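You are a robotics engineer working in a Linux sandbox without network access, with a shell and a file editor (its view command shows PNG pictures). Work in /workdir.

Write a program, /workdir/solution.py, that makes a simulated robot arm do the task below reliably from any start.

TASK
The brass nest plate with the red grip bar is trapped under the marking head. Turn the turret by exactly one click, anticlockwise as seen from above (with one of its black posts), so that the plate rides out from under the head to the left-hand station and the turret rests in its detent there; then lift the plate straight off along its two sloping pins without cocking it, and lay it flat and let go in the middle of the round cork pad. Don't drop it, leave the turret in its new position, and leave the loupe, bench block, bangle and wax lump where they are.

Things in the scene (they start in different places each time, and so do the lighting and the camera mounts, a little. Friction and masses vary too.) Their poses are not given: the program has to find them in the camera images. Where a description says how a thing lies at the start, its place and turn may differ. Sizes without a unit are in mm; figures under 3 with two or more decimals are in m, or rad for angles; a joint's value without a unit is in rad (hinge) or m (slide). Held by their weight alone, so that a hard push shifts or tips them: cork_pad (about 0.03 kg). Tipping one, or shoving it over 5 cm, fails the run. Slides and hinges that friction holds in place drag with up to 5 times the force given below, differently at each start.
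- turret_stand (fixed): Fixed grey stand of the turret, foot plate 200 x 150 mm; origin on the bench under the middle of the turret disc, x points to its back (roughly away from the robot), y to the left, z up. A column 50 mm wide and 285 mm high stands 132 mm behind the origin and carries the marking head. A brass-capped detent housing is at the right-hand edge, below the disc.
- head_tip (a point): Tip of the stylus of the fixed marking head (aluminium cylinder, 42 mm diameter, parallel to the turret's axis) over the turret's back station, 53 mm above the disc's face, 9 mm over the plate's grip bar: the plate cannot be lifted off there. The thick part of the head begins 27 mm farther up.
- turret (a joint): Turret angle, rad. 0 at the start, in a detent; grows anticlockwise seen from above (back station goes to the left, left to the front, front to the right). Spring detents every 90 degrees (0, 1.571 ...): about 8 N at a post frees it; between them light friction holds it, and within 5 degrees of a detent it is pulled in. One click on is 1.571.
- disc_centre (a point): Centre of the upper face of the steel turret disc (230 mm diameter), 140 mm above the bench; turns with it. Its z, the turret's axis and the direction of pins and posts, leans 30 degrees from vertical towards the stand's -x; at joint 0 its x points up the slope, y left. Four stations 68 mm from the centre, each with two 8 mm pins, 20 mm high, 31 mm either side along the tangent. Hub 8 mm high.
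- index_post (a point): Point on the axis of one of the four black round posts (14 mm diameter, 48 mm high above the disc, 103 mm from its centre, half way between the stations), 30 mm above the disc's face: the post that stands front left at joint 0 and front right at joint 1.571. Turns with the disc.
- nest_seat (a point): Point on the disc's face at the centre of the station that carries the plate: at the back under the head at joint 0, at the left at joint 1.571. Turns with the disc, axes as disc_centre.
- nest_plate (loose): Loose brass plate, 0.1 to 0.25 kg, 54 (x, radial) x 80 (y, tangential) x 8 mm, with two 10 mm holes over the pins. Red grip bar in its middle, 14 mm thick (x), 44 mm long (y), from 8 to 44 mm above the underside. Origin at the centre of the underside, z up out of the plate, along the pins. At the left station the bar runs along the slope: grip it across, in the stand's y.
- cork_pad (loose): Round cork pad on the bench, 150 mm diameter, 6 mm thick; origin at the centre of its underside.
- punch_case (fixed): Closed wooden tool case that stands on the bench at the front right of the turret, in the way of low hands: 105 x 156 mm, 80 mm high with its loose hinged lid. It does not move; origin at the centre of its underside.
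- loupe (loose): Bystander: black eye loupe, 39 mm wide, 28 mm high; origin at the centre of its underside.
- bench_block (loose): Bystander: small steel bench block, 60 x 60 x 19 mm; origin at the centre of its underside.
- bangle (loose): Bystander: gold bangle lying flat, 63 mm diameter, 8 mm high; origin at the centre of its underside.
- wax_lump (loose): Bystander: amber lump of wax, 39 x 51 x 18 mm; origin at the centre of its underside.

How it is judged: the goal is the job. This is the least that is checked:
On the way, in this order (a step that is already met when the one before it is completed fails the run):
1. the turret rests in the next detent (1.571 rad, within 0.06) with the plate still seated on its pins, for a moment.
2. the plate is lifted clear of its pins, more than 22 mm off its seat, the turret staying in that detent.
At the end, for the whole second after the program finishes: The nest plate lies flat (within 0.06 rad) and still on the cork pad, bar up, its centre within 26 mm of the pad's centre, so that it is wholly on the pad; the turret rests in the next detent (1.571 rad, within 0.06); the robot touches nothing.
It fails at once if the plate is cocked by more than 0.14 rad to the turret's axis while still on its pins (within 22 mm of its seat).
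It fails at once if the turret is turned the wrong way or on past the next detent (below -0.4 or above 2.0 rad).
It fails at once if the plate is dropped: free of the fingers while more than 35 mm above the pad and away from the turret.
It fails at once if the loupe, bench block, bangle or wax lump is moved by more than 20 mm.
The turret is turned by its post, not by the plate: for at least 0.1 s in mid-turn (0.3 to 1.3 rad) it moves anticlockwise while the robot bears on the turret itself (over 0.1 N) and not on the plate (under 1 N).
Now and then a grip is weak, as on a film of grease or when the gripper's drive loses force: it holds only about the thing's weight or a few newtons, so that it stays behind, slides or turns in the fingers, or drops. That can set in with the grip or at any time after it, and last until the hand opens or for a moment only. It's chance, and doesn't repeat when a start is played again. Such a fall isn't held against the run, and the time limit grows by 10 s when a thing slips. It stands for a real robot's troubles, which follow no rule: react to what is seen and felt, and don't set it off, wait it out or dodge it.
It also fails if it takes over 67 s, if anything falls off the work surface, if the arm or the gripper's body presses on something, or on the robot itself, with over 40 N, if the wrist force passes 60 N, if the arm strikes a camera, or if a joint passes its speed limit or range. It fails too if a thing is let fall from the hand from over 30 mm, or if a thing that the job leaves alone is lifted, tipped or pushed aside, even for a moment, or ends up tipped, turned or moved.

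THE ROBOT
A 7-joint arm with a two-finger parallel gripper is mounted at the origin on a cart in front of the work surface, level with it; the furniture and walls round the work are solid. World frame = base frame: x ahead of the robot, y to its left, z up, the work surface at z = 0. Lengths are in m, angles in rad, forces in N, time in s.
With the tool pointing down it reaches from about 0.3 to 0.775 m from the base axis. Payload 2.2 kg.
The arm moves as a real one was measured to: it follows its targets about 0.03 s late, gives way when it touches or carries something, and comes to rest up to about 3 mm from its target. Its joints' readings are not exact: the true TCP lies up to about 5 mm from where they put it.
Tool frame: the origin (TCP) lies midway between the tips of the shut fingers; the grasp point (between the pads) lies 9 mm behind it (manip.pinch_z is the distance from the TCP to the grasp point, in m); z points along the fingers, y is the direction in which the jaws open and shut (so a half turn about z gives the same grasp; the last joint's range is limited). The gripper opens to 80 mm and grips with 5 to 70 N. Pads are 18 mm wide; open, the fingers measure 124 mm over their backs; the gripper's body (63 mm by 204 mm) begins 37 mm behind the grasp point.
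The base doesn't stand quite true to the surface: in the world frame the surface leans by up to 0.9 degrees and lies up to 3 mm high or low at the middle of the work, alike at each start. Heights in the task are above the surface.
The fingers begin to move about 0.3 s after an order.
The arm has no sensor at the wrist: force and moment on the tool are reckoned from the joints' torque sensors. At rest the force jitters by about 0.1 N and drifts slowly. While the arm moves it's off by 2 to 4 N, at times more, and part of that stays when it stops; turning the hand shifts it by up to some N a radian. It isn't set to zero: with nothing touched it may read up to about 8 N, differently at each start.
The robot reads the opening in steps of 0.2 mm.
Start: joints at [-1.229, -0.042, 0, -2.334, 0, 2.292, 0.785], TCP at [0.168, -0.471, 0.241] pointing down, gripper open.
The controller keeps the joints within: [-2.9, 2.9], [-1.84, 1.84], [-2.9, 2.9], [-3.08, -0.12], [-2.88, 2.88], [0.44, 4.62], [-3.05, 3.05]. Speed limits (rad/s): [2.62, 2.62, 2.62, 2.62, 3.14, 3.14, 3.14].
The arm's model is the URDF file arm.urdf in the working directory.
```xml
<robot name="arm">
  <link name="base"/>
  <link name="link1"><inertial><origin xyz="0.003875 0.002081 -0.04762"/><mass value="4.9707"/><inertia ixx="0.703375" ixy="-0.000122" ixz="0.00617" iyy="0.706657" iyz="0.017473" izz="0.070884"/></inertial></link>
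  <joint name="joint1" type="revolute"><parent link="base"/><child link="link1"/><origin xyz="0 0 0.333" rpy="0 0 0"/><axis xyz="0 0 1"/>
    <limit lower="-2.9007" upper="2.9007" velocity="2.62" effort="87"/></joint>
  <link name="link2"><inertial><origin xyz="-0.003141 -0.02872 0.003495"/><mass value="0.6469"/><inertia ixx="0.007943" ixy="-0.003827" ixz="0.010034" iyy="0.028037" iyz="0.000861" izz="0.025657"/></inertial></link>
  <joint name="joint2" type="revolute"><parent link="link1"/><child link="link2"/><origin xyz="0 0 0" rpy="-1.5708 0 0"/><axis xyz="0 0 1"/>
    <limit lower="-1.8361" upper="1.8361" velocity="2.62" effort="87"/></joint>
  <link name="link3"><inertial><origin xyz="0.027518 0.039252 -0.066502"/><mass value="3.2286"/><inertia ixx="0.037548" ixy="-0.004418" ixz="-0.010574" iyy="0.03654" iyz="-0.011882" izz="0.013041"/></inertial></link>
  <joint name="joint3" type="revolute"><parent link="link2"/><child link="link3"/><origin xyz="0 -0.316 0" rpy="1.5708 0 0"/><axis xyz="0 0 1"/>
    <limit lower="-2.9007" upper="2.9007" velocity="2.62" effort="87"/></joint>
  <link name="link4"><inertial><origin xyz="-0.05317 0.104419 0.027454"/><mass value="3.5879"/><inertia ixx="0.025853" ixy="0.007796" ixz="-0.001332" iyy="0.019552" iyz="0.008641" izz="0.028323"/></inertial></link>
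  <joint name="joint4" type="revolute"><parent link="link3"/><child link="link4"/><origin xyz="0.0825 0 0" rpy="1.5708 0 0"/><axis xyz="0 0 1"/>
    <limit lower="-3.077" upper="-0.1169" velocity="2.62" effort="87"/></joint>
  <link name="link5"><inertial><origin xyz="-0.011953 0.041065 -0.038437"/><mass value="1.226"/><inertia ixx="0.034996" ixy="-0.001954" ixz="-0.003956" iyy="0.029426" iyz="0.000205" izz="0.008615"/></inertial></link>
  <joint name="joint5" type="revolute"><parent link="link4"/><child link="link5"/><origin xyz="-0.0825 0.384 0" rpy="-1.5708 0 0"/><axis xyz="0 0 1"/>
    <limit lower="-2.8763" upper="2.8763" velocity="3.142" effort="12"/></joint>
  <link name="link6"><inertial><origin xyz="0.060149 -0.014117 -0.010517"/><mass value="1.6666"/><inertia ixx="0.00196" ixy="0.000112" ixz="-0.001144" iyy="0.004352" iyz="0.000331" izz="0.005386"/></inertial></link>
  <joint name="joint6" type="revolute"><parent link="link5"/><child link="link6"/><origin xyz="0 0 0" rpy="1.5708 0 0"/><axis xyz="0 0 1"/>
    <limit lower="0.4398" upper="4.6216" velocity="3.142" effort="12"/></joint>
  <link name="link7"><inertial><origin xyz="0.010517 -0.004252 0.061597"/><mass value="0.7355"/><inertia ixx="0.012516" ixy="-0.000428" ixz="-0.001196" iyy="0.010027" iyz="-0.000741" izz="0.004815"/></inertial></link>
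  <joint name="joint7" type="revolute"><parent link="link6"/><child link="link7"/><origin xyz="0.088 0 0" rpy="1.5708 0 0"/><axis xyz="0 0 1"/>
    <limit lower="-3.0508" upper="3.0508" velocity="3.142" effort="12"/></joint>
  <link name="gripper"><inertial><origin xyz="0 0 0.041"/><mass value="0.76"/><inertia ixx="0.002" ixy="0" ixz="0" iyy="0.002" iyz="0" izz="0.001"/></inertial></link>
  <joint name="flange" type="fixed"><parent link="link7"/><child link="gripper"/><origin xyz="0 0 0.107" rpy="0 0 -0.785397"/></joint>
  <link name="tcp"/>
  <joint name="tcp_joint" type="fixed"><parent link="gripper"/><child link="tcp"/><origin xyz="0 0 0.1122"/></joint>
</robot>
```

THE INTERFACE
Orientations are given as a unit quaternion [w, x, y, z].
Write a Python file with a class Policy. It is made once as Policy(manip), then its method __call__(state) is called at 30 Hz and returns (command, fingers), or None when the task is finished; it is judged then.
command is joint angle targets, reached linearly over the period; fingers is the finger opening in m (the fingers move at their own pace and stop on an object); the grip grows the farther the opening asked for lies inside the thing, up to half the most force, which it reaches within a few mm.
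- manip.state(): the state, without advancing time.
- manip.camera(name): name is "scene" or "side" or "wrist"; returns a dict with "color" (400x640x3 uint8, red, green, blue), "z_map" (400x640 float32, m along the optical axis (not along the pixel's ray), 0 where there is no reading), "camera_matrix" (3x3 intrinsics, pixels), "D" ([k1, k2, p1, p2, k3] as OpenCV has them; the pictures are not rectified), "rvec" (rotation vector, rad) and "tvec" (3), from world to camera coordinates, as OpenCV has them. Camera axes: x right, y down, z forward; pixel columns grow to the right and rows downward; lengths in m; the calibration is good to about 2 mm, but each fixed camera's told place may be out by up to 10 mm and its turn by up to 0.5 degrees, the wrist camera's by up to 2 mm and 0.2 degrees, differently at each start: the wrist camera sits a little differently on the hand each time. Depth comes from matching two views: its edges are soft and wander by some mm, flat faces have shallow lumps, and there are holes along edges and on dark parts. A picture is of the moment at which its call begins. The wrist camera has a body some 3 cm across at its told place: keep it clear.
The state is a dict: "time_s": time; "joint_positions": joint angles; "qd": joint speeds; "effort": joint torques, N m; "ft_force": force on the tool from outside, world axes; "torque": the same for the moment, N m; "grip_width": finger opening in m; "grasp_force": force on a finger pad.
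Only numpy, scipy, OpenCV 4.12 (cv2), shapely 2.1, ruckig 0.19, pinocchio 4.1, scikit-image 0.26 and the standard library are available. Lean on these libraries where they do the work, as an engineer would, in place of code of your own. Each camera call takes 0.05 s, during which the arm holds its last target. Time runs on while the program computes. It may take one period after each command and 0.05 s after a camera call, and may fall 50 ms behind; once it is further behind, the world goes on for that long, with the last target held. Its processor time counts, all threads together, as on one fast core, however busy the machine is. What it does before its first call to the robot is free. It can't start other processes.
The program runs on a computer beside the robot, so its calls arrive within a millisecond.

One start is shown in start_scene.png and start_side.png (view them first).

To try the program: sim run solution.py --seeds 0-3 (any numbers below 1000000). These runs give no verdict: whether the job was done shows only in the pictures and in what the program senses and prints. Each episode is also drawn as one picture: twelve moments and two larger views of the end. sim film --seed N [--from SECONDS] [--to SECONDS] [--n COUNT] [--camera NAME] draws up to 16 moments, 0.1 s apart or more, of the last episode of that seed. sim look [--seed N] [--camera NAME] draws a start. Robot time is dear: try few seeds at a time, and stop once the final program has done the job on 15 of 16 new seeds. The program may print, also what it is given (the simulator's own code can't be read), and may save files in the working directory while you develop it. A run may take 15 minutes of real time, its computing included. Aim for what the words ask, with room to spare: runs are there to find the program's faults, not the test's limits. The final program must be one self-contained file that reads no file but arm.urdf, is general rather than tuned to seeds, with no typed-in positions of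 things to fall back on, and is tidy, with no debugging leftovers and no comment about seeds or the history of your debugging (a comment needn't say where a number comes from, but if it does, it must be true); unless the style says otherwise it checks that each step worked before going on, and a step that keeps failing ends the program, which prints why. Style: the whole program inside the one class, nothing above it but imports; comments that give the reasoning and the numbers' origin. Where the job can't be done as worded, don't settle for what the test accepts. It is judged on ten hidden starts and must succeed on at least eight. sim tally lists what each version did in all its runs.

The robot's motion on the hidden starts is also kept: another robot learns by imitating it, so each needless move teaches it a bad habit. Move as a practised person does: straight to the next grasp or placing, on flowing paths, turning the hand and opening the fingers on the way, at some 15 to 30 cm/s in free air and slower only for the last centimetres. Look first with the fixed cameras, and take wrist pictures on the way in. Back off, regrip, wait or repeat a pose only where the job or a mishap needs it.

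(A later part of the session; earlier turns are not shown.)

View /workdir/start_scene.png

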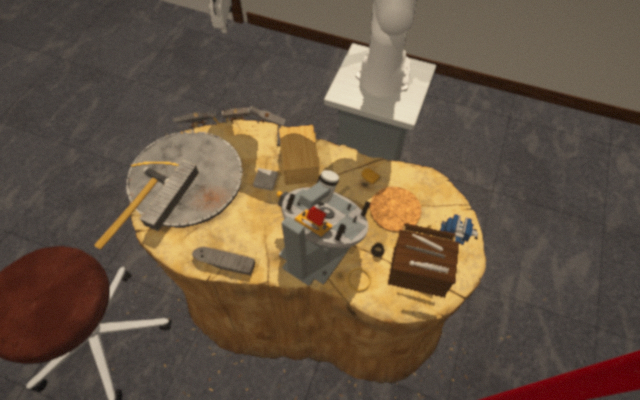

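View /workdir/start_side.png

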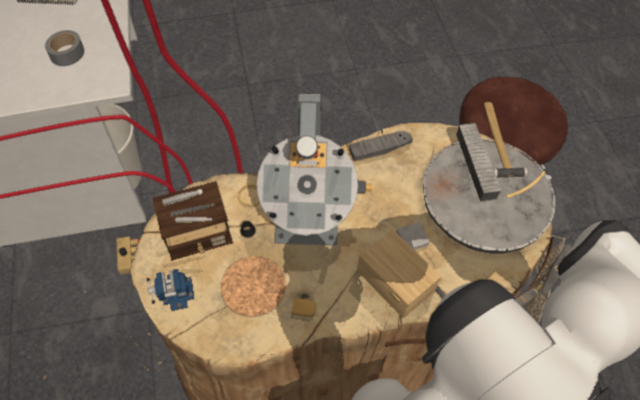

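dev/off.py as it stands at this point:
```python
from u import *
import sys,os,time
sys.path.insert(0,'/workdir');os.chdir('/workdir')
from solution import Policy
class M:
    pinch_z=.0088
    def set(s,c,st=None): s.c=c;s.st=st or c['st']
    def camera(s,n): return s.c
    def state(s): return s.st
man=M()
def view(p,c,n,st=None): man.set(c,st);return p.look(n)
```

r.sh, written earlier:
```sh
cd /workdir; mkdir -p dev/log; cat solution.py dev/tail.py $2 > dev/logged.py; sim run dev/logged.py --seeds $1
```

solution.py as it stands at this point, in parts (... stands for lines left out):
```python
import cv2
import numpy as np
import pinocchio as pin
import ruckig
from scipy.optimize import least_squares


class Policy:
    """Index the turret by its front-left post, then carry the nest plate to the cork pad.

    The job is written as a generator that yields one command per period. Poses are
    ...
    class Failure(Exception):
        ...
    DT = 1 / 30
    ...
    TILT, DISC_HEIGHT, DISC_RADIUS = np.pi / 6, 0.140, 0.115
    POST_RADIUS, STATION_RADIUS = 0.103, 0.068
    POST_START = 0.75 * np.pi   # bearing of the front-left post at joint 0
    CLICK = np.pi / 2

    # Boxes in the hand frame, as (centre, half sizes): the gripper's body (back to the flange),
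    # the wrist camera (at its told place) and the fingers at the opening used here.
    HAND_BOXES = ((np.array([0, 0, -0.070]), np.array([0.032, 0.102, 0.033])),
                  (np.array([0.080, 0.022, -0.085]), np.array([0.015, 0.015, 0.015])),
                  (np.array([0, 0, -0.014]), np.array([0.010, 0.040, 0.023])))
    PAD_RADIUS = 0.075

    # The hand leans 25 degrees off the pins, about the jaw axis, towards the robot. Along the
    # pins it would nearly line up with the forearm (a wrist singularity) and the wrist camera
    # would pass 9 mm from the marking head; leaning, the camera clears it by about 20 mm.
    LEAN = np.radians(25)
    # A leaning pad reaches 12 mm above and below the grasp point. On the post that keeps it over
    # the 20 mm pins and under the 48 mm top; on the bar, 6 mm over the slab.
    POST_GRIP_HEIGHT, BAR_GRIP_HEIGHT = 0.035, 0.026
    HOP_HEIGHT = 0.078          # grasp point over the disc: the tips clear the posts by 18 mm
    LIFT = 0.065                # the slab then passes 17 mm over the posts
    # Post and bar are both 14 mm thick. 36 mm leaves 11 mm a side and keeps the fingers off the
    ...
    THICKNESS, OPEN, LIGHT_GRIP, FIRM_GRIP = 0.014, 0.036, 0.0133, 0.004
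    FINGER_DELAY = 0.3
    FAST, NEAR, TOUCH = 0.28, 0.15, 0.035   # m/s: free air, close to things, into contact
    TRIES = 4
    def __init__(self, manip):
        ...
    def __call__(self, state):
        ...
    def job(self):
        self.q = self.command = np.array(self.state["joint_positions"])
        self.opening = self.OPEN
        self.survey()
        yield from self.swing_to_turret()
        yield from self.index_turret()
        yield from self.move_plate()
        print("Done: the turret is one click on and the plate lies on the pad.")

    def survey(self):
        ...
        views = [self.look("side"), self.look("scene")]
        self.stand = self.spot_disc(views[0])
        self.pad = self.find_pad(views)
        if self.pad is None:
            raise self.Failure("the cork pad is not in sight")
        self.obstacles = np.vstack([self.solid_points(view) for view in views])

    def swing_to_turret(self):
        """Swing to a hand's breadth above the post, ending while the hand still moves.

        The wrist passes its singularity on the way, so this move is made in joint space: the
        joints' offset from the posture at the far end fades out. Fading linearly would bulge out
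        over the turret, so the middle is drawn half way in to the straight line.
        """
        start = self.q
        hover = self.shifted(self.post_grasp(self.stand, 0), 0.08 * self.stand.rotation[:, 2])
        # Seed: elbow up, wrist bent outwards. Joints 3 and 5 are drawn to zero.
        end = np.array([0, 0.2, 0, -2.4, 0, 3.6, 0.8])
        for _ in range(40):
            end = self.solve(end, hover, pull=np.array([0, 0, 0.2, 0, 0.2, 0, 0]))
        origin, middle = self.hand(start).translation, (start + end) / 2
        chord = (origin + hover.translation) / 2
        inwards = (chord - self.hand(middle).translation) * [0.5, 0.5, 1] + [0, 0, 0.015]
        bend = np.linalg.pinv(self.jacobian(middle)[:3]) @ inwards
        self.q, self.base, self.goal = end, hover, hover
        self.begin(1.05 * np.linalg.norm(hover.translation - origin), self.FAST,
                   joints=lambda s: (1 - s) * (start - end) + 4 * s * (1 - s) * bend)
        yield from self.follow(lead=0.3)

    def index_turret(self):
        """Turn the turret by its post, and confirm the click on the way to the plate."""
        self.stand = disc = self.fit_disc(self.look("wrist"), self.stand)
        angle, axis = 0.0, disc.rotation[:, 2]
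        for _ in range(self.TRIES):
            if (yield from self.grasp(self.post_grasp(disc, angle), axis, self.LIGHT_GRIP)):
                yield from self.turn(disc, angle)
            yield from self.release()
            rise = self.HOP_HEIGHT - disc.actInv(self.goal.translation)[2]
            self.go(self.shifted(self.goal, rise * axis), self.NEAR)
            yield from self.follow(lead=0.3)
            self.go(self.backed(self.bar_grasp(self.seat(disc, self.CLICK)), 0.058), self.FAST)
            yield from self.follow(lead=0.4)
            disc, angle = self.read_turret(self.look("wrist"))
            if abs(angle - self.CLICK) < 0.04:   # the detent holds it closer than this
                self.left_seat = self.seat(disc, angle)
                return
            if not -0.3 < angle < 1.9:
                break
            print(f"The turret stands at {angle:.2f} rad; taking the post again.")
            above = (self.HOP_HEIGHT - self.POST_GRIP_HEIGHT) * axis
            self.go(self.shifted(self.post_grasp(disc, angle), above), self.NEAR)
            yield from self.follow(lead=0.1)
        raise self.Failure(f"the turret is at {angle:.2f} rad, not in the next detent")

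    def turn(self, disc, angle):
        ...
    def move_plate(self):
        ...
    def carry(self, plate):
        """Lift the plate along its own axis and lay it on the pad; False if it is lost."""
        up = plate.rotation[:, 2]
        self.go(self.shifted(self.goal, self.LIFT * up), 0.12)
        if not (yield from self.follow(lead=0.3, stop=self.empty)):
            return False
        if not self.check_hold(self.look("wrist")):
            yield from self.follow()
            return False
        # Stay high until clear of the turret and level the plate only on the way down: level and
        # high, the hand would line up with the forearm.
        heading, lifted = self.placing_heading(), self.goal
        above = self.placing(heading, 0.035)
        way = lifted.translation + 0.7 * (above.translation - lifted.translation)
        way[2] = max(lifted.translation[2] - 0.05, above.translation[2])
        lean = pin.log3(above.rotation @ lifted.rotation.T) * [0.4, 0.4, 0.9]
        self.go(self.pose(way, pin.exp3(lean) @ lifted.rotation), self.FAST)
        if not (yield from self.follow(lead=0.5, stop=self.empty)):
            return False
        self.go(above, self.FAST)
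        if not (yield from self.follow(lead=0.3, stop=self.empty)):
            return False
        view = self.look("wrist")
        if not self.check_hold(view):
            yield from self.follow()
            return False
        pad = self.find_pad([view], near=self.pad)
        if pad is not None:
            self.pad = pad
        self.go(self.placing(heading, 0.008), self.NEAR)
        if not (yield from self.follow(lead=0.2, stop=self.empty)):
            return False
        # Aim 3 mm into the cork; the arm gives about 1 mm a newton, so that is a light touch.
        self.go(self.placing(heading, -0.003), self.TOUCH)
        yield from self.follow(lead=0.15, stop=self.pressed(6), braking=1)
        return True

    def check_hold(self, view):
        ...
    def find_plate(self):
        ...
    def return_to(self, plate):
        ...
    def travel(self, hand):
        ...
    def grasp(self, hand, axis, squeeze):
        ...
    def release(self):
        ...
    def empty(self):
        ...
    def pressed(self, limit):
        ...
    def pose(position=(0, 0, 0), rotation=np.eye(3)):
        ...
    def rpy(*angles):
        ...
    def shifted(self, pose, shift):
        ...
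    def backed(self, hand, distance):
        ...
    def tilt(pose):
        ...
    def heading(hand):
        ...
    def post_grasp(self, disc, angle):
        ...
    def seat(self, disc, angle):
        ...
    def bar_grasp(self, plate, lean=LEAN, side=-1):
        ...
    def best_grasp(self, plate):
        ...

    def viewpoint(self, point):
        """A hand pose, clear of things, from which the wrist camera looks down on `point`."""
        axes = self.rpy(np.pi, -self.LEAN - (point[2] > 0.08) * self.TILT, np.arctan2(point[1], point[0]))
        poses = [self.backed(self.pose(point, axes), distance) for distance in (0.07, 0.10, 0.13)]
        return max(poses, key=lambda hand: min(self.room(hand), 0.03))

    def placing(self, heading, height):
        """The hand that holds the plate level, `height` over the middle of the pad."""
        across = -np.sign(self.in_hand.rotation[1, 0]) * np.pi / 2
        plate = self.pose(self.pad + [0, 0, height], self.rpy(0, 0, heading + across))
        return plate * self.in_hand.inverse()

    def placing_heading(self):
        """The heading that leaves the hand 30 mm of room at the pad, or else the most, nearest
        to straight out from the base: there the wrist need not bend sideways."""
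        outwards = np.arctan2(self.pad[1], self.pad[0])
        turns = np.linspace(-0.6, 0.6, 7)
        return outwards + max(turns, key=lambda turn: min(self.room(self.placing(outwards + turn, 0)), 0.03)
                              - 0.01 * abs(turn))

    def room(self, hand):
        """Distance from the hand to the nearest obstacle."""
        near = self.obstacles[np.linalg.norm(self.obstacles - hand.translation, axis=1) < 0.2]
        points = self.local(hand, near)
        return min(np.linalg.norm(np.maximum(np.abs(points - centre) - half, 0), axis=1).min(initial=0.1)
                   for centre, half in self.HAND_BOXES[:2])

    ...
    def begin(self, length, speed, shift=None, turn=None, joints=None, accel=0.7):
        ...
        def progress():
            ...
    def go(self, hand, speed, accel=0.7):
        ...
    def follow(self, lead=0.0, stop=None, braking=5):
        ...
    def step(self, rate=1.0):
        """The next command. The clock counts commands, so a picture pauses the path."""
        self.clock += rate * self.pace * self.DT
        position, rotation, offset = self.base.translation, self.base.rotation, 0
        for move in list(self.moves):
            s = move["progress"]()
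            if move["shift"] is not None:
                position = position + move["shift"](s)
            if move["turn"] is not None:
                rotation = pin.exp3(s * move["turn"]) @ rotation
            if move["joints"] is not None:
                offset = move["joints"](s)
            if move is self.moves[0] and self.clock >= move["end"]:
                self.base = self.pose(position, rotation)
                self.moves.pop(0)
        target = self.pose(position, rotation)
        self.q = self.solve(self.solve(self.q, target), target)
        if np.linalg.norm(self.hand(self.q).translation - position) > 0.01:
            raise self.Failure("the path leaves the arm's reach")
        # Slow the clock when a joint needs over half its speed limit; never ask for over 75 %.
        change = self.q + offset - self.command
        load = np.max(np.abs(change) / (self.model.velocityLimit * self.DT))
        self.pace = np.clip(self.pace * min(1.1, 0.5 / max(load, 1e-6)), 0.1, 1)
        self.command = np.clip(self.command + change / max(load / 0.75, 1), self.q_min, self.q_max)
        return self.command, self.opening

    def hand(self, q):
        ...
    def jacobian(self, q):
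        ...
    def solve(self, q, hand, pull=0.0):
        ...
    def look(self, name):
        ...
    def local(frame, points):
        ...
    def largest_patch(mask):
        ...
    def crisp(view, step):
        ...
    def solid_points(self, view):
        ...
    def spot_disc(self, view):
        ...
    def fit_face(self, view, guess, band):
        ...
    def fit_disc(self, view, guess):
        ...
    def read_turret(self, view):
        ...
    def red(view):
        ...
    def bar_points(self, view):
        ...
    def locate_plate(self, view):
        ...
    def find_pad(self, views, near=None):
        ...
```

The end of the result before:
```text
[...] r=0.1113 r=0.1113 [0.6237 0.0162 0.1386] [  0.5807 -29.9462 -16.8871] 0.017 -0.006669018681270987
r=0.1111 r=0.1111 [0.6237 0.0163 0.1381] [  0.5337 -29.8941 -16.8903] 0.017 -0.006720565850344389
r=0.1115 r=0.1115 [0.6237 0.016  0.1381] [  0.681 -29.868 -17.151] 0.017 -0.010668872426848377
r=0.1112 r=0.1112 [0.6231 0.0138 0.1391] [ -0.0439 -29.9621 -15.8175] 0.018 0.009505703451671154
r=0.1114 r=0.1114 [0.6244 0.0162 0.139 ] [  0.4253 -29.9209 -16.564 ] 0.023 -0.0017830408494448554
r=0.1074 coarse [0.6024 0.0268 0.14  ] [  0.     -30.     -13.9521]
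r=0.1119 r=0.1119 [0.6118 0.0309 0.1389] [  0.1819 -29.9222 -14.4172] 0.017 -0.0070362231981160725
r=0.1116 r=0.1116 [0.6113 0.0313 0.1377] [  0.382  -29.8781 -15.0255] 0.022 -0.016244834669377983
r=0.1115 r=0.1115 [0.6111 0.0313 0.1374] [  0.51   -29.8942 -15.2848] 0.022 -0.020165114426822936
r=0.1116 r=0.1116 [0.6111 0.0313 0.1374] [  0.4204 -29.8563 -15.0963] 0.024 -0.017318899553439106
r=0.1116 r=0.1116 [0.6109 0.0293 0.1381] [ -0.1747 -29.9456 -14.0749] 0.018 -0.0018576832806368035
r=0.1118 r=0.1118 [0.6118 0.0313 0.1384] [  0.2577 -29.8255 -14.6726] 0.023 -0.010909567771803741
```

```bash
cd /workdir; python - <<'E'
s=open('solution.py').read()
i=s.index('    def placing(');j=s.index('    def placing_heading')
s=s[:i]+'''    def placing(self, heading, height):
        """The hand that holds the plate level, `height` over the middle of the pad.

        Should the plate have swung so far in the fingers that the hand would lean over 45 degrees
        (joint 6 then nears its stop), the rest is left as tilt and one end touches down first.
        """
        across = -np.sign(self.in_hand.rotation[1, 0]) * np.pi / 2
        level = self.rpy(0, 0, across)
        fingers = level @ self.in_hand.rotation[2]
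        lean = np.arctan2(fingers[0], -fingers[2])
        tilt = lean - np.clip(lean, -np.pi / 4, np.pi / 4)
        plate = self.pose(self.pad + [0, 0, height + self.PLATE_HALF_LENGTH * abs(np.sin(tilt))],
                          self.rpy(0, tilt, heading) @ level)
        return plate * self.in_hand.inverse()

'''+s[j:]
s=s.replace("    PAD_RADIUS = 0.075\n","    PAD_RADIUS, PLATE_HALF_LENGTH = 0.075, 0.040\n")
open('solution.py','w').write(s)
E
cat > dev/kin.py <<'E'
from off import *
import pinocchio as pin
from scipy.spatial import cKDTree
q0=np.array([-1.229, -0.042, 0, -2.334, 0, 2.292, 0.785])
def cyl(x,y,r,z0,z1):
    a,z=np.meshgrid(np.linspace(0,6.28,int(r*2000)+4),np.arange(z0,z1+1e-4,.004));return np.c_[x+r*np.cos(a.ravel()),y+r*np.sin(a.ravel()),z.ravel()]
HEAD=np.vstack([cyl(.068,0,.022,.08,.175)]+[cyl(x,0,.017,.13,.165) for x in(.09,.12,.15)])
POSTS=np.vstack([cyl(.0728*i,.0728*j,.007,0,.048) for i in(1,-1) for j in(1,-1)])
DISC=np.vstack([cyl(0,0,r,-.004,0) for r in np.arange(.01,.116,.015)])
def dist(T,pts,c,h): return np.linalg.norm(np.maximum(abs((pts-T.translation)@T.rotation-c)-h,0),axis=1).min()
class K(Policy):
    swing=0;drop=None
    def survey(s): s.stand=s.S;s.pad=s.P.copy();s.obstacles=np.vstack([HEAD,POSTS,DISC])@s.S.rotation.T+s.S.translation;s.n=0
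    def look(s,n): return dict(hand=s.hand(s.command))
    def fit_disc(s,v,g): return s.S
    def read_turret(s,v): return s.S,np.pi/2
    def find_pad(s,v,near=None): return s.P.copy()
    def locate_plate(s,v):
        g=s.pose([0,0,.026]);
        if s.opening==s.OPEN:
            s.n+=1
            return s.drop if s.drop is not None and s.n==1 else s.pose(s.P)
        if not hasattr(s,'ih') or s.n: s.ih=s.pose(rotation=s.rpy(0,s.swing*(not s.n),0))*s.in_hand
        return v['hand']*s.ih
    def empty(s): return s.drop is not None and s.n==0 and s.hand(s.command).translation[1]>s.dropy
def run(yaw,o,pad,swing=0,drop=None,dropy=0):
    p=K(man);p.S=p.pose([*o,.14],p.rpy(0,-np.pi/6,yaw));p.P=np.r_[pad,.006];p.swing=swing;p.drop=drop;p.dropy=dropy
    q=q0;w=.08;Q=[];ws=[.08]*9;cl={};pace=1;V=[]
    W=lambda x:x@p.S.rotation.T+p.S.translation
    while True:
        r=p(dict(joint_positions=q,ft_force=np.zeros(3),grip_width=w,grasp_force=10*(w<.0141)))
        if r is None:break
        V.append(np.linalg.norm(p.hand(r[0]).translation-p.hand(q).translation)*30)
        q=r[0];ws.append(r[1]);w=max(.014,w+np.clip(ws.pop(0)-w,-.0033,.0033));Q.append(q);pace=min(pace,p.pace);h=p.hand(q)
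        g=p.script;nm=[]
        while g is not None: nm.append(g.gi_code.co_name);g=g.gi_yieldfrom
        def up(k,v): cl[k]=min(cl.get(k,1),v)
        up('cam',dist(h,W(np.vstack([HEAD,POSTS])),*p.HAND_BOXES[1]));up('body',dist(h,W(np.vstack([HEAD,POSTS,DISC])),*p.HAND_BOXES[0]))
        if 'swing_to_turret' in nm: up('fing',dist(h,W(POSTS),*p.HAND_BOXES[2]))
        if 'carry' in nm:
            pl=h*p.in_hand
            if p.S.actInv(pl.translation)[2]>.03 or p.S.actInv(pl.translation)[0]<-.02: up('plate',dist(pl,W(np.vstack([HEAD,POSTS,DISC])),np.array([0,0,.004]),np.array([.027,.04,.004])))
    Q=np.array(Q);print('y%.1f'%yaw,o,pad,'T%.1f'%(len(Q)/30),'pace%.2f'%pace,'v',(abs(np.diff(Q,axis=0)).max(0)*30).round(1),'q4 %.2f q6 %.2f q3 %.1f'%(Q[:,3].min(),Q[:,5].max(),abs(Q[:,2]).max()),{k:round(v*1000) for k,v in cl.items()})
    return p,np.array(V)
if __name__=='__main__':
    import builtins,solution;solution.print=lambda *a:None if 'Done' in a[0] else print(*a)
    for yaw in(-.4,-.1,.3):
        for o in([.59,.05],[.64,-.03]):
            for pad in([.39,.24],[.45,.11],[.48,.23],[.38,.12]):
                if np.hypot(*np.subtract(o,pad))>.185: p,V=run(yaw,o,pad)
    print(V[::2].round(2))
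    for sw in(.5,-.5):
        for pad in([.39,.24],[.45,.11]): run(-.1,[.62,0],pad,sw)
E
python dev/kin.py
```

```text
y-0.4 [0.59, 0.05] [0.39, 0.24] T11.9 pace1.00 v [0.7 0.7 0.4 1.  1.5 0.8 0.8] q4 -2.79 q6 4.38 q3 0.7 {'cam': 11, 'body': 0, 'fing': 47, 'plate': 23}
y-0.4 [0.59, 0.05] [0.48, 0.23] T11.5 pace1.00 v [0.5 0.7 0.3 1.  0.7 0.8 0.8] q4 -2.70 q6 4.38 q3 0.7 {'cam': 11, 'body': 0, 'fing': 47, 'plate': 6}
y-0.4 [0.59, 0.05] [0.38, 0.12] T11.7 pace0.81 v [0.7 0.7 0.3 1.3 1.7 0.8 0.9] q4 -2.98 q6 4.38 q3 0.6 {'cam': 11, 'body': 0, 'fing': 47, 'plate': 22}
y-0.4 [0.64, -0.03] [0.39, 0.24] T11.8 pace1.00 v [0.8 0.6 0.4 1.  1.4 0.8 0.8] q4 -2.80 q6 4.20 q3 0.6 {'cam': 11, 'body': 0, 'fing': 55, 'plate': 24}
y-0.4 [0.64, -0.03] [0.45, 0.11] T11.5 pace0.90 v [0.7 0.6 0.4 1.2 1.7 0.8 0.8] q4 -2.79 q6 4.20 q3 0.5 {'cam': 11, 'body': 0, 'fing': 55, 'plate': 22}
y-0.4 [0.64, -0.03] [0.48, 0.23] T11.6 pace1.00 v [0.9 0.6 0.6 0.9 1.3 0.8 0.8] q4 -2.62 q6 4.20 q3 0.5 {'cam': 11, 'body': 0, 'fing': 55, 'plate': 22}
y-0.4 [0.64, -0.03] [0.38, 0.12] T11.6 pace0.94 v [0.6 0.7 0.4 1.3 1.6 0.8 0.8] q4 -2.99 q6 4.20 q3 0.5 {'cam': 11, 'body': 0, 'fing': 55, 'plate': 24}
y-0.1 [0.59, 0.05] [0.39, 0.24] T11.5 pace1.00 v [0.7 0.6 0.3 0.6 1.4 0.7 0.4] q4 -2.83 q6 4.19 q3 0.2 {'cam': 11, 'body': 13, 'fing': 55, 'plate': 21}
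y-0.1 [0.59, 0.05] [0.48, 0.23] T11.3 pace0.78 v [0.9 0.5 0.9 0.7 1.7 0.7 1.7] q4 -2.81 q6 4.19 q3 0.2 {'cam': 11, 'body': 13, 'fing': 55, 'plate': 12}
y-0.1 [0.59, 0.05] [0.38, 0.12] T11.4 pace1.00 v [0.7 0.7 0.3 0.8 1.3 0.7 0.4] q4 -3.00 q6 4.19 q3 0.2 {'cam': 11, 'body': 13, 'fing': 55, 'plate': 22}
y-0.1 [0.64, -0.03] [0.39, 0.24] T11.6 pace1.00 v [0.8 0.6 0.2 0.5 1.  0.7 0.3] q4 -2.83 q6 4.10 q3 0.3 {'cam': 11, 'body': 18, 'fing': 56, 'plate': 23}
y-0.1 [0.64, -0.03] [0.45, 0.11] T11.2 pace1.00 v [0.8 0.6 0.2 0.6 1.  0.7 0.3] q4 -2.81 q6 4.10 q3 0.3 {'cam': 11, 'body': 18, 'fing': 56, 'plate': 16}
y-0.1 [0.64, -0.03] [0.48, 0.23] T11.4 pace1.00 v [0.8 0.5 0.3 0.4 1.  0.7 0.3] q4 -2.71 q6 4.10 q3 0.3 {'cam': 11, 'body': 18, 'fing': 56, 'plate': 19}
y-0.1 [0.64, -0.03] [0.38, 0.12] T11.4 pace1.00 v [0.8 0.7 0.2 0.7 1.  0.7 0.3] q4 -3.00 q6 4.10 q3 0.3 {'cam': 11, 'body': 18, 'fing': 56, 'plate': 23}
y0.3 [0.59, 0.05] [0.39, 0.24] T11.2 pace1.00 v [0.7 0.6 0.3 0.6 1.  0.8 0.2] q4 -2.95 q6 4.23 q3 0.3 {'cam': 11, 'body': 18, 'fing': 59, 'plate': 15}
y0.3 [0.59, 0.05] [0.48, 0.23] T11.7 pace0.27 v [1.  0.6 1.  0.7 2.1 0.8 1.9] q4 -2.95 q6 4.23 q3 0.4 {'cam': 11, 'body': 15, 'fing': 59, 'plate': 13}
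y0.3 [0.59, 0.05] [0.38, 0.12] T11.1 pace1.00 v [0.7 0.7 0.3 0.6 1.  0.8 0.2] q4 -3.00 q6 4.23 q3 0.3 {'cam': 11, 'body': 18, 'fing': 59, 'plate': 5}
y0.3 [0.64, -0.03] [0.39, 0.24] T11.3 pace1.00 v [0.6 0.6 0.2 0.6 0.9 0.8 0.4] q4 -2.84 q6 4.10 q3 0.1 {'cam': 11, 'body': 18, 'fing': 61, 'plate': 19}
y0.3 [0.64, -0.03] [0.45, 0.11] T11.0 pace1.00 v [0.6 0.6 0.2 0.6 0.9 0.8 0.4] q4 -2.84 q6 4.10 q3 0.1 {'cam': 11, 'body': 18, 'fing': 61, 'plate': 16}
y0.3 [0.64, -0.03] [0.48, 0.23] T11.2 pace1.00 v [0.6 0.6 0.2 0.6 0.9 0.8 0.4] q4 -2.84 q6 4.10 q3 0.1 {'cam': 11, 'body': 18, 'fing': 61, 'plate': 19}
y0.3 [0.64, -0.03] [0.38, 0.12] T11.1 pace1.00 v [0.6 0.7 0.2 0.7 0.9 0.8 0.4] q4 -3.00 q6 4.10 q3 0.1 {'cam': 11, 'body': 18, 'fing': 61, 'plate': 21}
[0.   0.02 0.06 0.1  0.15 0.2  0.24 0.27 0.28 0.27 0.27 0.27 0.27 0.27 0.27 0.27 0.27 0.27 0.27 0.27 0.27 0.27 0.27 0.27 0.27 0.27 0.27 0.27 0.28 0.28 0.28
 0.28 0.28 0.28 0.26 0.22 0.18 0.13 0.09 0.08 0.09 0.12 0.14 0.15 0.15 0.15 0.13 0.09 0.06 0.03 0.01 0.   0.   0.   0.01 0.03 0.05 0.07 0.1  0.12 0.14 0.15
 0.15 0.15 0.15 0.15 0.15 0.15 0.15 0.15 0.14 0.13 0.1  0.08 0.06 0.03 0.01 0.   0.   0.   0.   0.01 0.03 0.08 0.11 0.13 0.12 0.1  0.07 0.1  0.15 0.2  0.24
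 0.27 0.28 0.26 0.22 0.18 0.14 0.11 0.1  0.12 0.14 0.14 0.12 0.09 0.06 0.03 0.01 0.   0.   0.   0.02 0.06 0.1  0.12 0.12 0.12 0.12 0.12 0.11 0.08 0.09 0.13
 0.17 0.22 0.26 0.28 0.28 0.27 0.25 0.23 0.23 0.23 0.23 0.24 0.25 0.24 0.21 0.16 0.12 0.1  0.1  0.1  0.09 0.07 0.05 0.04 0.03 0.04 0.03 0.01 0.   0.   0.
 0.   0.01 0.03 0.08 0.12 0.15 0.15 0.14 0.12 0.07 0.03 0.  ]
y-0.1 [0.62, 0] [0.39, 0.24] T11.6 pace1.00 v [1.2 0.5 1.  0.5 1.  1.2 0.4] q4 -2.75 q6 4.14 q3 0.3 {'cam': 11, 'body': 18, 'fing': 55, 'plate': 11}
y-0.1 [0.62, 0] [0.45, 0.11] T11.4 pace1.00 v [0.8 0.5 0.7 0.5 1.  1.2 0.3] q4 -2.73 q6 4.14 q3 0.3 {'cam': 4, 'body': 13, 'fing': 55, 'plate': 3}
y-0.1 [0.62, 0] [0.39, 0.24] T11.5 pace1.00 v [0.8 0.6 0.3 0.5 1.  0.7 0.3] q4 -2.86 q6 4.22 q3 0.3 {'cam': 11, 'body': 18, 'fing': 55, 'plate': 26}
y-0.1 [0.62, 0] [0.45, 0.11] T11.2 pace1.00 v [0.8 0.6 0.3 0.6 1.1 0.7 0.4] q4 -2.85 q6 4.20 q3 0.3 {'cam': 11, 'body': 18, 'fing': 55, 'plate': 0}
```

```bash
cd /workdir; python - <<'E'
s=open('dev/kin.py').read()
s=s.replace("def up(k,v): cl[k]=min(cl.get(k,1),v)","def up(k,v): cl[k]=min(cl.get(k,(1,)),(v,nm[-2][:5],tuple((p.S.actInv(h.translation)*1000).round().astype(int).tolist())))")
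s=s.replace("{k:round(v*1000) for k,v in cl.items()}","' '.join('%s %d'%(k,round(v[0]*1000))+(' %s%s'%v[1:] if v[0]<.014 else '') for k,v in cl.items())")
open('dev/kin.py','w').write(s)
E
python dev/kin.py | grep '^y' | sed 's/v \[.*q3//'
```

```text
y-0.4 [0.59, 0.05] [0.39, 0.24] T11.9 pace1.00  0.7 cam 11 carry(0, 68, 32) body 0 swing(8, -46, 104) fing 47 plate 23
y-0.4 [0.59, 0.05] [0.48, 0.23] T11.5 pace1.00  0.7 cam 11 carry(0, 68, 32) body 0 swing(8, -46, 104) fing 47 plate 6 carry(-99, 104, 86)
y-0.4 [0.59, 0.05] [0.38, 0.12] T11.7 pace0.81  0.6 cam 11 carry(0, 68, 32) body 0 swing(8, -46, 104) fing 47 plate 22
y-0.4 [0.64, -0.03] [0.39, 0.24] T11.8 pace1.00  0.6 cam 11 carry(0, 68, 32) body 0 swing(-9, -61, 114) fing 55 plate 24
y-0.4 [0.64, -0.03] [0.45, 0.11] T11.5 pace0.90  0.5 cam 11 carry(0, 68, 32) body 0 swing(-9, -61, 114) fing 55 plate 22
y-0.4 [0.64, -0.03] [0.48, 0.23] T11.6 pace1.00  0.5 cam 11 carry(0, 68, 32) body 0 swing(-9, -61, 114) fing 55 plate 22
y-0.4 [0.64, -0.03] [0.38, 0.12] T11.6 pace0.94  0.5 cam 11 carry(0, 68, 32) body 0 swing(-9, -61, 114) fing 55 plate 24
y-0.1 [0.59, 0.05] [0.39, 0.24] T11.5 pace1.00  0.2 cam 11 carry(0, 68, 32) body 13 swing(-46, -66, 118) fing 55 plate 21
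y-0.1 [0.59, 0.05] [0.48, 0.23] T11.3 pace0.78  0.2 cam 11 carry(0, 68, 32) body 13 swing(-46, -66, 118) fing 55 plate 12 carry(-44, 109, 82)
y-0.1 [0.59, 0.05] [0.38, 0.12] T11.4 pace1.00  0.2 cam 11 carry(0, 68, 32) body 13 swing(-46, -66, 118) fing 55 plate 22
y-0.1 [0.64, -0.03] [0.39, 0.24] T11.6 pace1.00  0.3 cam 11 carry(0, 68, 32) body 18 fing 56 plate 23
y-0.1 [0.64, -0.03] [0.45, 0.11] T11.2 pace1.00  0.3 cam 11 carry(0, 68, 32) body 18 fing 56 plate 16
y-0.1 [0.64, -0.03] [0.48, 0.23] T11.4 pace1.00  0.3 cam 11 carry(0, 68, 32) body 18 fing 56 plate 19
y-0.1 [0.64, -0.03] [0.38, 0.12] T11.4 pace1.00  0.3 cam 11 carry(0, 68, 32) body 18 fing 56 plate 23
y0.3 [0.59, 0.05] [0.39, 0.24] T11.2 pace1.00  0.3 cam 11 carry(0, 68, 32) body 18 fing 59 plate 15
y0.3 [0.59, 0.05] [0.48, 0.23] T11.7 pace0.27  0.4 cam 11 carry(0, 68, 32) body 15 fing 59 plate 13 carry(-36, 165, 38)
y0.3 [0.59, 0.05] [0.38, 0.12] T11.1 pace1.00  0.3 cam 11 carry(0, 68, 32) body 18 fing 59 plate 5 carry(-108, 109, 86)
y0.3 [0.64, -0.03] [0.39, 0.24] T11.3 pace1.00  0.1 cam 11 carry(0, 68, 32) body 18 fing 61 plate 19
y0.3 [0.64, -0.03] [0.45, 0.11] T11.0 pace1.00  0.1 cam 11 carry(0, 68, 32) body 18 fing 61 plate 16
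y0.3 [0.64, -0.03] [0.48, 0.23] T11.2 pace1.00  0.1 cam 11 carry(0, 68, 32) body 18 fing 61 plate 19
y0.3 [0.64, -0.03] [0.38, 0.12] T11.1 pace1.00  0.1 cam 11 carry(0, 68, 32) body 18 fing 61 plate 21
y-0.1 [0.62, 0] [0.39, 0.24] T11.6 pace1.00  0.3 cam 11 carry(0, 68, 32) body 18 fing 55 plate 11 carry(-38, 94, 98)
y-0.1 [0.62, 0] [0.45, 0.11] T11.4 pace1.00  0.3 cam 4 carry(-185, 92, 33) body 13 move_(-211, 92, -6) fing 55 plate 3 carry(-122, 86, 81)
y-0.1 [0.62, 0] [0.39, 0.24] T11.5 pace1.00  0.3 cam 11 carry(0, 68, 32) body 18 fing 55 plate 26
y-0.1 [0.62, 0] [0.45, 0.11] T11.2 pace1.00  0.3 cam 11 carry(0, 68, 32) body 18 fing 55 plate 0 carry(-102, 85, 87)
```

```bash
cd /workdir; python - <<'E'
s=open('solution.py').read()
def rep(a,b,new):
    global s
    i=s.index(a);j=s.index(b,i);s=s[:i]+new+s[j:]
s=s.replace("from scipy.optimize","from scipy.interpolate import CubicSpline\nfrom scipy.optimize")
rep('        """Swing to a hand','        start = self.q','''        """Go straight to 80 mm above the post, returning while the hand still moves.

        The wrist passes its singularity on the way, so only the hand's position is prescribed
        and its turning is left to an even blend of the joints. The move is an offset from the
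        posture at the far end, which fades out.
        """
''')
rep('        origin, middle =','        yield from self.follow(lead=0.3)\n\n    def index','''        origin = self.hand(start).translation
        shares, offsets = np.linspace(0, 1, 7), []
        for s in shares:
            q = start + s * (end - start)
            for _ in range(4):
                miss = origin + s * (hover.translation - origin) - self.hand(q).translation
                q = q + np.linalg.pinv(self.jacobian(q)[:3]) @ miss
            offsets.append(q - end)
        self.q, self.base, self.goal = end, hover, hover
        self.begin(np.linalg.norm(hover.translation - origin), self.FAST,
                   joints=CubicSpline(shares, offsets))
''')
rep('        way = lifted','        lean = pin.log3','''        way = above.translation - lifted.translation
        way *= min(1, 0.16 / max(np.linalg.norm(way[:2]), 1e-3))
        way[2] = max(way[2], -0.03)
        way += lifted.translation
''')
s=s.replace("follow(lead=0.5, stop=self.empty)","follow(lead=0.45, stop=self.empty)")
s=s.replace("np.radians(25)","np.radians(27)")
open('solution.py','w').write(s)
E
python dev/kin.py | sed 's/carry(0, 68, ..)//'
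```

```text
y-0.4 [0.59, 0.05] [0.39, 0.24] T11.8 pace1.00 v [0.9 1.1 0.6 1.  1.5 1.4 0.7] q4 -3.05 q6 4.42 q3 0.7 cam 13  body 17 fing 55 plate 25
y-0.4 [0.59, 0.05] [0.48, 0.23] T11.5 pace1.00 v [0.9 1.1 0.6 1.  0.9 1.4 0.7] q4 -3.05 q6 4.42 q3 0.7 cam 13  body 17 fing 55 plate 25
y-0.4 [0.59, 0.05] [0.38, 0.12] T11.7 pace0.79 v [0.9 1.1 0.6 1.4 1.7 1.4 0.9] q4 -3.05 q6 4.42 q3 0.6 cam 13  body 17 fing 55 plate 25
y-0.4 [0.64, -0.03] [0.39, 0.24] T11.9 pace0.89 v [0.8 0.9 0.5 1.  1.6 1.3 0.7] q4 -2.94 q6 4.24 q3 0.6 cam 13  body 17 fing 56 plate 25
y-0.4 [0.64, -0.03] [0.45, 0.11] T11.5 pace1.00 v [0.8 0.9 0.5 1.2 1.5 1.3 0.8] q4 -2.94 q6 4.24 q3 0.5 cam 13  body 17 fing 56 plate 25
y-0.4 [0.64, -0.03] [0.48, 0.23] T11.6 pace1.00 v [0.8 0.9 0.5 1.  1.3 1.3 0.7] q4 -2.94 q6 4.24 q3 0.5 cam 13  body 17 fing 56 plate 25
y-0.4 [0.64, -0.03] [0.38, 0.12] T11.6 pace0.84 v [0.8 0.9 0.5 1.3 1.7 1.3 0.8] q4 -3.00 q6 4.24 q3 0.5 cam 13  body 17 fing 56 plate 25
y-0.1 [0.59, 0.05] [0.39, 0.24] T11.5 pace0.85 v [1.1 0.8 0.3 0.7 1.1 1.1 0.4] q4 -3.05 q6 4.24 q3 0.2 cam 13  body 17 fing 57 plate 25
y-0.1 [0.59, 0.05] [0.48, 0.23] T11.4 pace0.85 v [1.1 0.8 0.5 0.7 1.6 1.1 1.1] q4 -3.05 q6 4.24 q3 0.2 cam 13  body 17 fing 57 plate 23
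y-0.1 [0.59, 0.05] [0.38, 0.12] T11.5 pace0.85 v [1.1 0.8 0.3 0.9 1.  1.1 0.4] q4 -3.05 q6 4.24 q3 0.2 cam 13  body 17 fing 57 plate 25
y-0.1 [0.64, -0.03] [0.39, 0.24] T11.5 pace1.00 v [1.  0.8 0.3 0.6 1.3 1.  0.3] q4 -2.95 q6 4.15 q3 0.3 cam 13  body 17 fing 59 plate 25
y-0.1 [0.64, -0.03] [0.45, 0.11] T11.3 pace1.00 v [1.  0.8 0.3 0.7 1.  1.  0.3] q4 -2.95 q6 4.15 q3 0.3 cam 13  body 17 fing 59 plate 25
y-0.1 [0.64, -0.03] [0.48, 0.23] T11.4 pace1.00 v [1.  0.8 0.3 0.6 1.  1.  0.3] q4 -2.95 q6 4.15 q3 0.3 cam 13  body 17 fing 59 plate 24
y-0.1 [0.64, -0.03] [0.38, 0.12] T11.4 pace1.00 v [1.  0.8 0.3 0.7 1.  1.  0.3] q4 -3.01 q6 4.15 q3 0.3 cam 13  body 17 fing 59 plate 25
y0.3 [0.59, 0.05] [0.39, 0.24] T17.7 pace0.10 v [0.8 0.6 0.3 0.7 1.  1.1 0.2] q4 -3.05 q6 4.29 q3 0.4 cam 13  body 17 fing 61 plate 22
y0.3 [0.59, 0.05] [0.48, 0.23] T17.9 pace0.10 v [1.  0.6 0.8 0.8 1.8 1.1 1.7] q4 -3.05 q6 4.29 q3 0.4 cam 13  body 17 fing 61 plate 23
y0.3 [0.59, 0.05] [0.38, 0.12] T17.6 pace0.10 v [0.8 0.7 0.3 0.7 1.  1.1 0.3] q4 -3.05 q6 4.29 q3 0.4 cam 13  body 17 fing 61 plate 25
y0.3 [0.64, -0.03] [0.39, 0.24] T11.3 pace1.00 v [0.7 0.7 0.2 0.7 1.  1.1 0.4] q4 -3.01 q6 4.15 q3 0.2 cam 13  body 17 fing 62 plate 22
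y0.3 [0.64, -0.03] [0.45, 0.11] T11.1 pace1.00 v [0.6 0.7 0.2 0.7 1.1 1.1 0.4] q4 -3.01 q6 4.15 q3 0.2 cam 13  body 17 fing 62 plate 24
y0.3 [0.64, -0.03] [0.48, 0.23] T11.2 pace1.00 v [0.6 0.7 0.2 0.7 0.9 1.1 0.4] q4 -3.01 q6 4.15 q3 0.2 cam 13  body 17 fing 62 plate 24
y0.3 [0.64, -0.03] [0.38, 0.12] T11.2 pace1.00 v [0.6 0.7 0.2 0.8 0.9 1.1 0.4] q4 -3.01 q6 4.15 q3 0.2 cam 13  body 17 fing 62 plate 24
[0.   0.02 0.05 0.1  0.15 0.19 0.24 0.27 0.28 0.28 0.28 0.28 0.28 0.28 0.28 0.28 0.28 0.28 0.28 0.28 0.28 0.28 0.28 0.28 0.28 0.28 0.28 0.28 0.28 0.28 0.28
 0.28 0.27 0.24 0.19 0.14 0.1  0.08 0.08 0.11 0.13 0.15 0.15 0.15 0.14 0.11 0.08 0.04 0.02 0.   0.   0.   0.   0.02 0.04 0.06 0.09 0.11 0.13 0.15 0.15 0.15
 0.15 0.15 0.15 0.15 0.15 0.15 0.15 0.14 0.12 0.09 0.07 0.05 0.02 0.01 0.   0.   0.   0.   0.02 0.06 0.1  0.13 0.13 0.11 0.08 0.08 0.13 0.17 0.22 0.26 0.27
 0.27 0.24 0.2  0.16 0.12 0.1  0.11 0.13 0.14 0.13 0.11 0.08 0.04 0.01 0.   0.   0.   0.01 0.03 0.08 0.11 0.12 0.12 0.12 0.12 0.12 0.1  0.08 0.11 0.15 0.2
 0.24 0.27 0.28 0.28 0.25 0.22 0.19 0.18 0.18 0.19 0.22 0.25 0.26 0.25 0.22 0.17 0.13 0.1  0.09 0.09 0.1  0.08 0.06 0.04 0.04 0.03 0.03 0.02 0.   0.   0.
 0.   0.   0.02 0.06 0.1  0.14 0.15 0.15 0.13 0.09 0.05 0.01 0.  ]
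y-0.1 [0.62, 0] [0.39, 0.24] T11.6 pace0.46 v [1.7 0.8 1.6 0.7 1.8 1.1 1.4] q4 -3.01 q6 4.19 q3 0.4 cam 13  body 17 fing 58 plate 15
y-0.1 [0.62, 0] [0.45, 0.11] T12.2 pace0.10 v [2.  0.9 2.  0.7 2.4 1.3 2. ] q4 -3.01 q6 4.19 q3 1.0 cam 6 carry(-190, 92, 32) body 15 fing 58 plate 15
y-0.1 [0.62, 0] [0.39, 0.24] T11.5 pace1.00 v [1.  0.8 0.3 0.7 1.2 1.1 0.3] q4 -3.01 q6 4.21 q3 0.3 cam 13  body 17 fing 58 plate 26
y-0.1 [0.62, 0] [0.45, 0.11] T11.2 pace1.00 v [1.  0.8 0.3 0.7 1.  1.1 0.3] q4 -3.01 q6 4.20 q3 0.3 cam 13  body 17 fing 58 plate 24
```

```bash
cd /workdir; python - <<'E'
s=open('solution.py').read()
def one(a,b):
    global s
    assert s.count(a)==1,a
    s=s.replace(a,b)
one('''            q = start + s * (end - start)
            for _ in range(4):
                miss = origin + s * (hover.translation - origin) - self.hand(q).translation
                q = q + np.linalg.pinv(self.jacobian(q)[:3]) @ miss
''','''            q = start + s * (end - start)
            point = origin + s * chord + 4 * s * (1 - s) * bow
            for _ in range(4):
                q = q + np.linalg.pinv(self.jacobian(q)[:3]) @ (point - self.hand(q).translation)
''')
one('''        shares, offsets =''','''        chord = hover.translation - origin
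        # A bow of some 35 mm away from the base keeps the elbow off its stop.
        bow = 0.055 * np.cross(chord, [0, 0, 1])
        shares, offsets =''')
one('''self.begin(np.linalg.norm(hover.translation - origin), self.FAST,
                   joints=CubicSpline(shares, offsets))''','''self.begin(np.linalg.norm(chord), self.FAST, joints=CubicSpline(shares, offsets))''')
one('change = self.q + offset - self.command','change = np.clip(self.q + offset, self.q_min, self.q_max) - self.command')
one('self.command = np.clip(self.command + change / max(load / 0.75, 1), self.q_min, self.q_max)','self.command = self.command + change / max(load / 0.75, 1)')
open('solution.py','w').write(s)
s=open('dev/kin.py').read()
s=s.replace("if 'swing_to_turret' in nm: up(","if 'swing_to_turret' in nm: up('sb',dist(h,W(HEAD),*p.HAND_BOXES[0]));up(")
open('dev/kin.py','w').write(s)
E
python dev/kin.py | sed 's/carry(0, 68, ..)//' | grep -F '[0.39'; sh dev/r.sh 2-5
```

```text
y-0.4 [0.59, 0.05] [0.39, 0.24] T11.8 pace1.00 v [0.8 0.9 0.5 1.  1.5 1.3 0.7] q4 -2.95 q6 4.42 q3 0.7 cam 13  body 17 sb 46 fing 53 plate 25
y-0.4 [0.64, -0.03] [0.39, 0.24] T11.9 pace0.89 v [0.8 0.8 0.4 0.9 1.6 1.2 0.7] q4 -2.83 q6 4.24 q3 0.6 cam 13  body 17 sb 57 fing 54 plate 25
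y-0.1 [0.59, 0.05] [0.39, 0.24] T11.5 pace1.00 v [1.  0.7 0.3 0.6 1.1 1.1 0.4] q4 -2.97 q6 4.24 q3 0.2 cam 13  body 17 sb 62 fing 56 plate 25
y-0.1 [0.64, -0.03] [0.39, 0.24] T11.5 pace1.00 v [0.9 0.7 0.3 0.5 1.3 1.  0.3] q4 -2.85 q6 4.15 q3 0.3 cam 13  body 17 sb 73 fing 58 plate 25
y0.3 [0.59, 0.05] [0.39, 0.24] T11.3 pace1.00 v [0.8 0.6 0.3 0.7 1.  1.1 0.2] q4 -3.05 q6 4.29 q3 0.4 cam 13  body 17 sb 101 fing 59 plate 22
y0.3 [0.64, -0.03] [0.39, 0.24] T11.3 pace1.00 v [0.7 0.6 0.2 0.6 1.  1.  0.4] q4 -2.92 q6 4.15 q3 0.2 cam 13  body 17 sb 116 fing 61 plate 22
y-0.1 [0.62, 0] [0.39, 0.24] T11.6 pace0.46 v [1.7 0.7 1.6 0.6 1.8 1.1 1.4] q4 -2.90 q6 4.19 q3 0.4 cam 13  body 17 sb 68 fing 57 plate 15
y-0.1 [0.62, 0] [0.39, 0.24] T11.5 pace1.00 v [0.9 0.7 0.3 0.6 1.2 1.  0.3] q4 -2.90 q6 4.21 q3 0.3 cam 13  body 17 sb 68 fing 57 plate 26
seed 2: ran (13.37 s, 0.08 s of it while the program computed)
  peaks (forces smoothed over 0.04 s; joint_speed as a share of its limit): {'wrist_N': 10.8, 'joint_speed': 0.35}
  printed:
    Done: the turret is one click on and the plate lies on the pad.
    dev/log/1799214565548289192.pkl
seed 3: ran (13.27 s, 0.08 s of it while the program computed)
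  peaks (forces smoothed over 0.04 s; joint_speed as a share of its limit): {'wrist_N': 10.5, 'joint_speed': 0.37}
  printed:
    Done: the turret is one click on and the plate lies on the pad.
    dev/log/1799214567109356609.pkl
seed 4: ran (13.62 s, 0.1 s of it while the program computed)
  peaks (forces smoothed over 0.04 s; joint_speed as a share of its limit): {'wrist_N': 9.54, 'joint_speed': 0.47}
  printed:
    Done: the turret is one click on and the plate lies on the pad.
    dev/log/1799214563375557165.pkl
seed 5: ran (13.39 s, 0.07 s of it while the program computed)
  peaks (forces smoothed over 0.04 s; joint_speed as a share of its limit): {'wrist_N': 9.75, 'joint_speed': 0.36}
  printed:
    Done: the turret is one click on and the plate lies on the pad.
    dev/log/1799214563349236517.pkl
seed 2 drawn, picture: /workdir/pics/film_17_2.png
seed 3 drawn, picture: /workdir/pics/film_17_3.png
seed 4 drawn, picture: /workdir/pics/film_17_4.png
seed 5 drawn, picture: /workdir/pics/film_17_5.png
4 run
```

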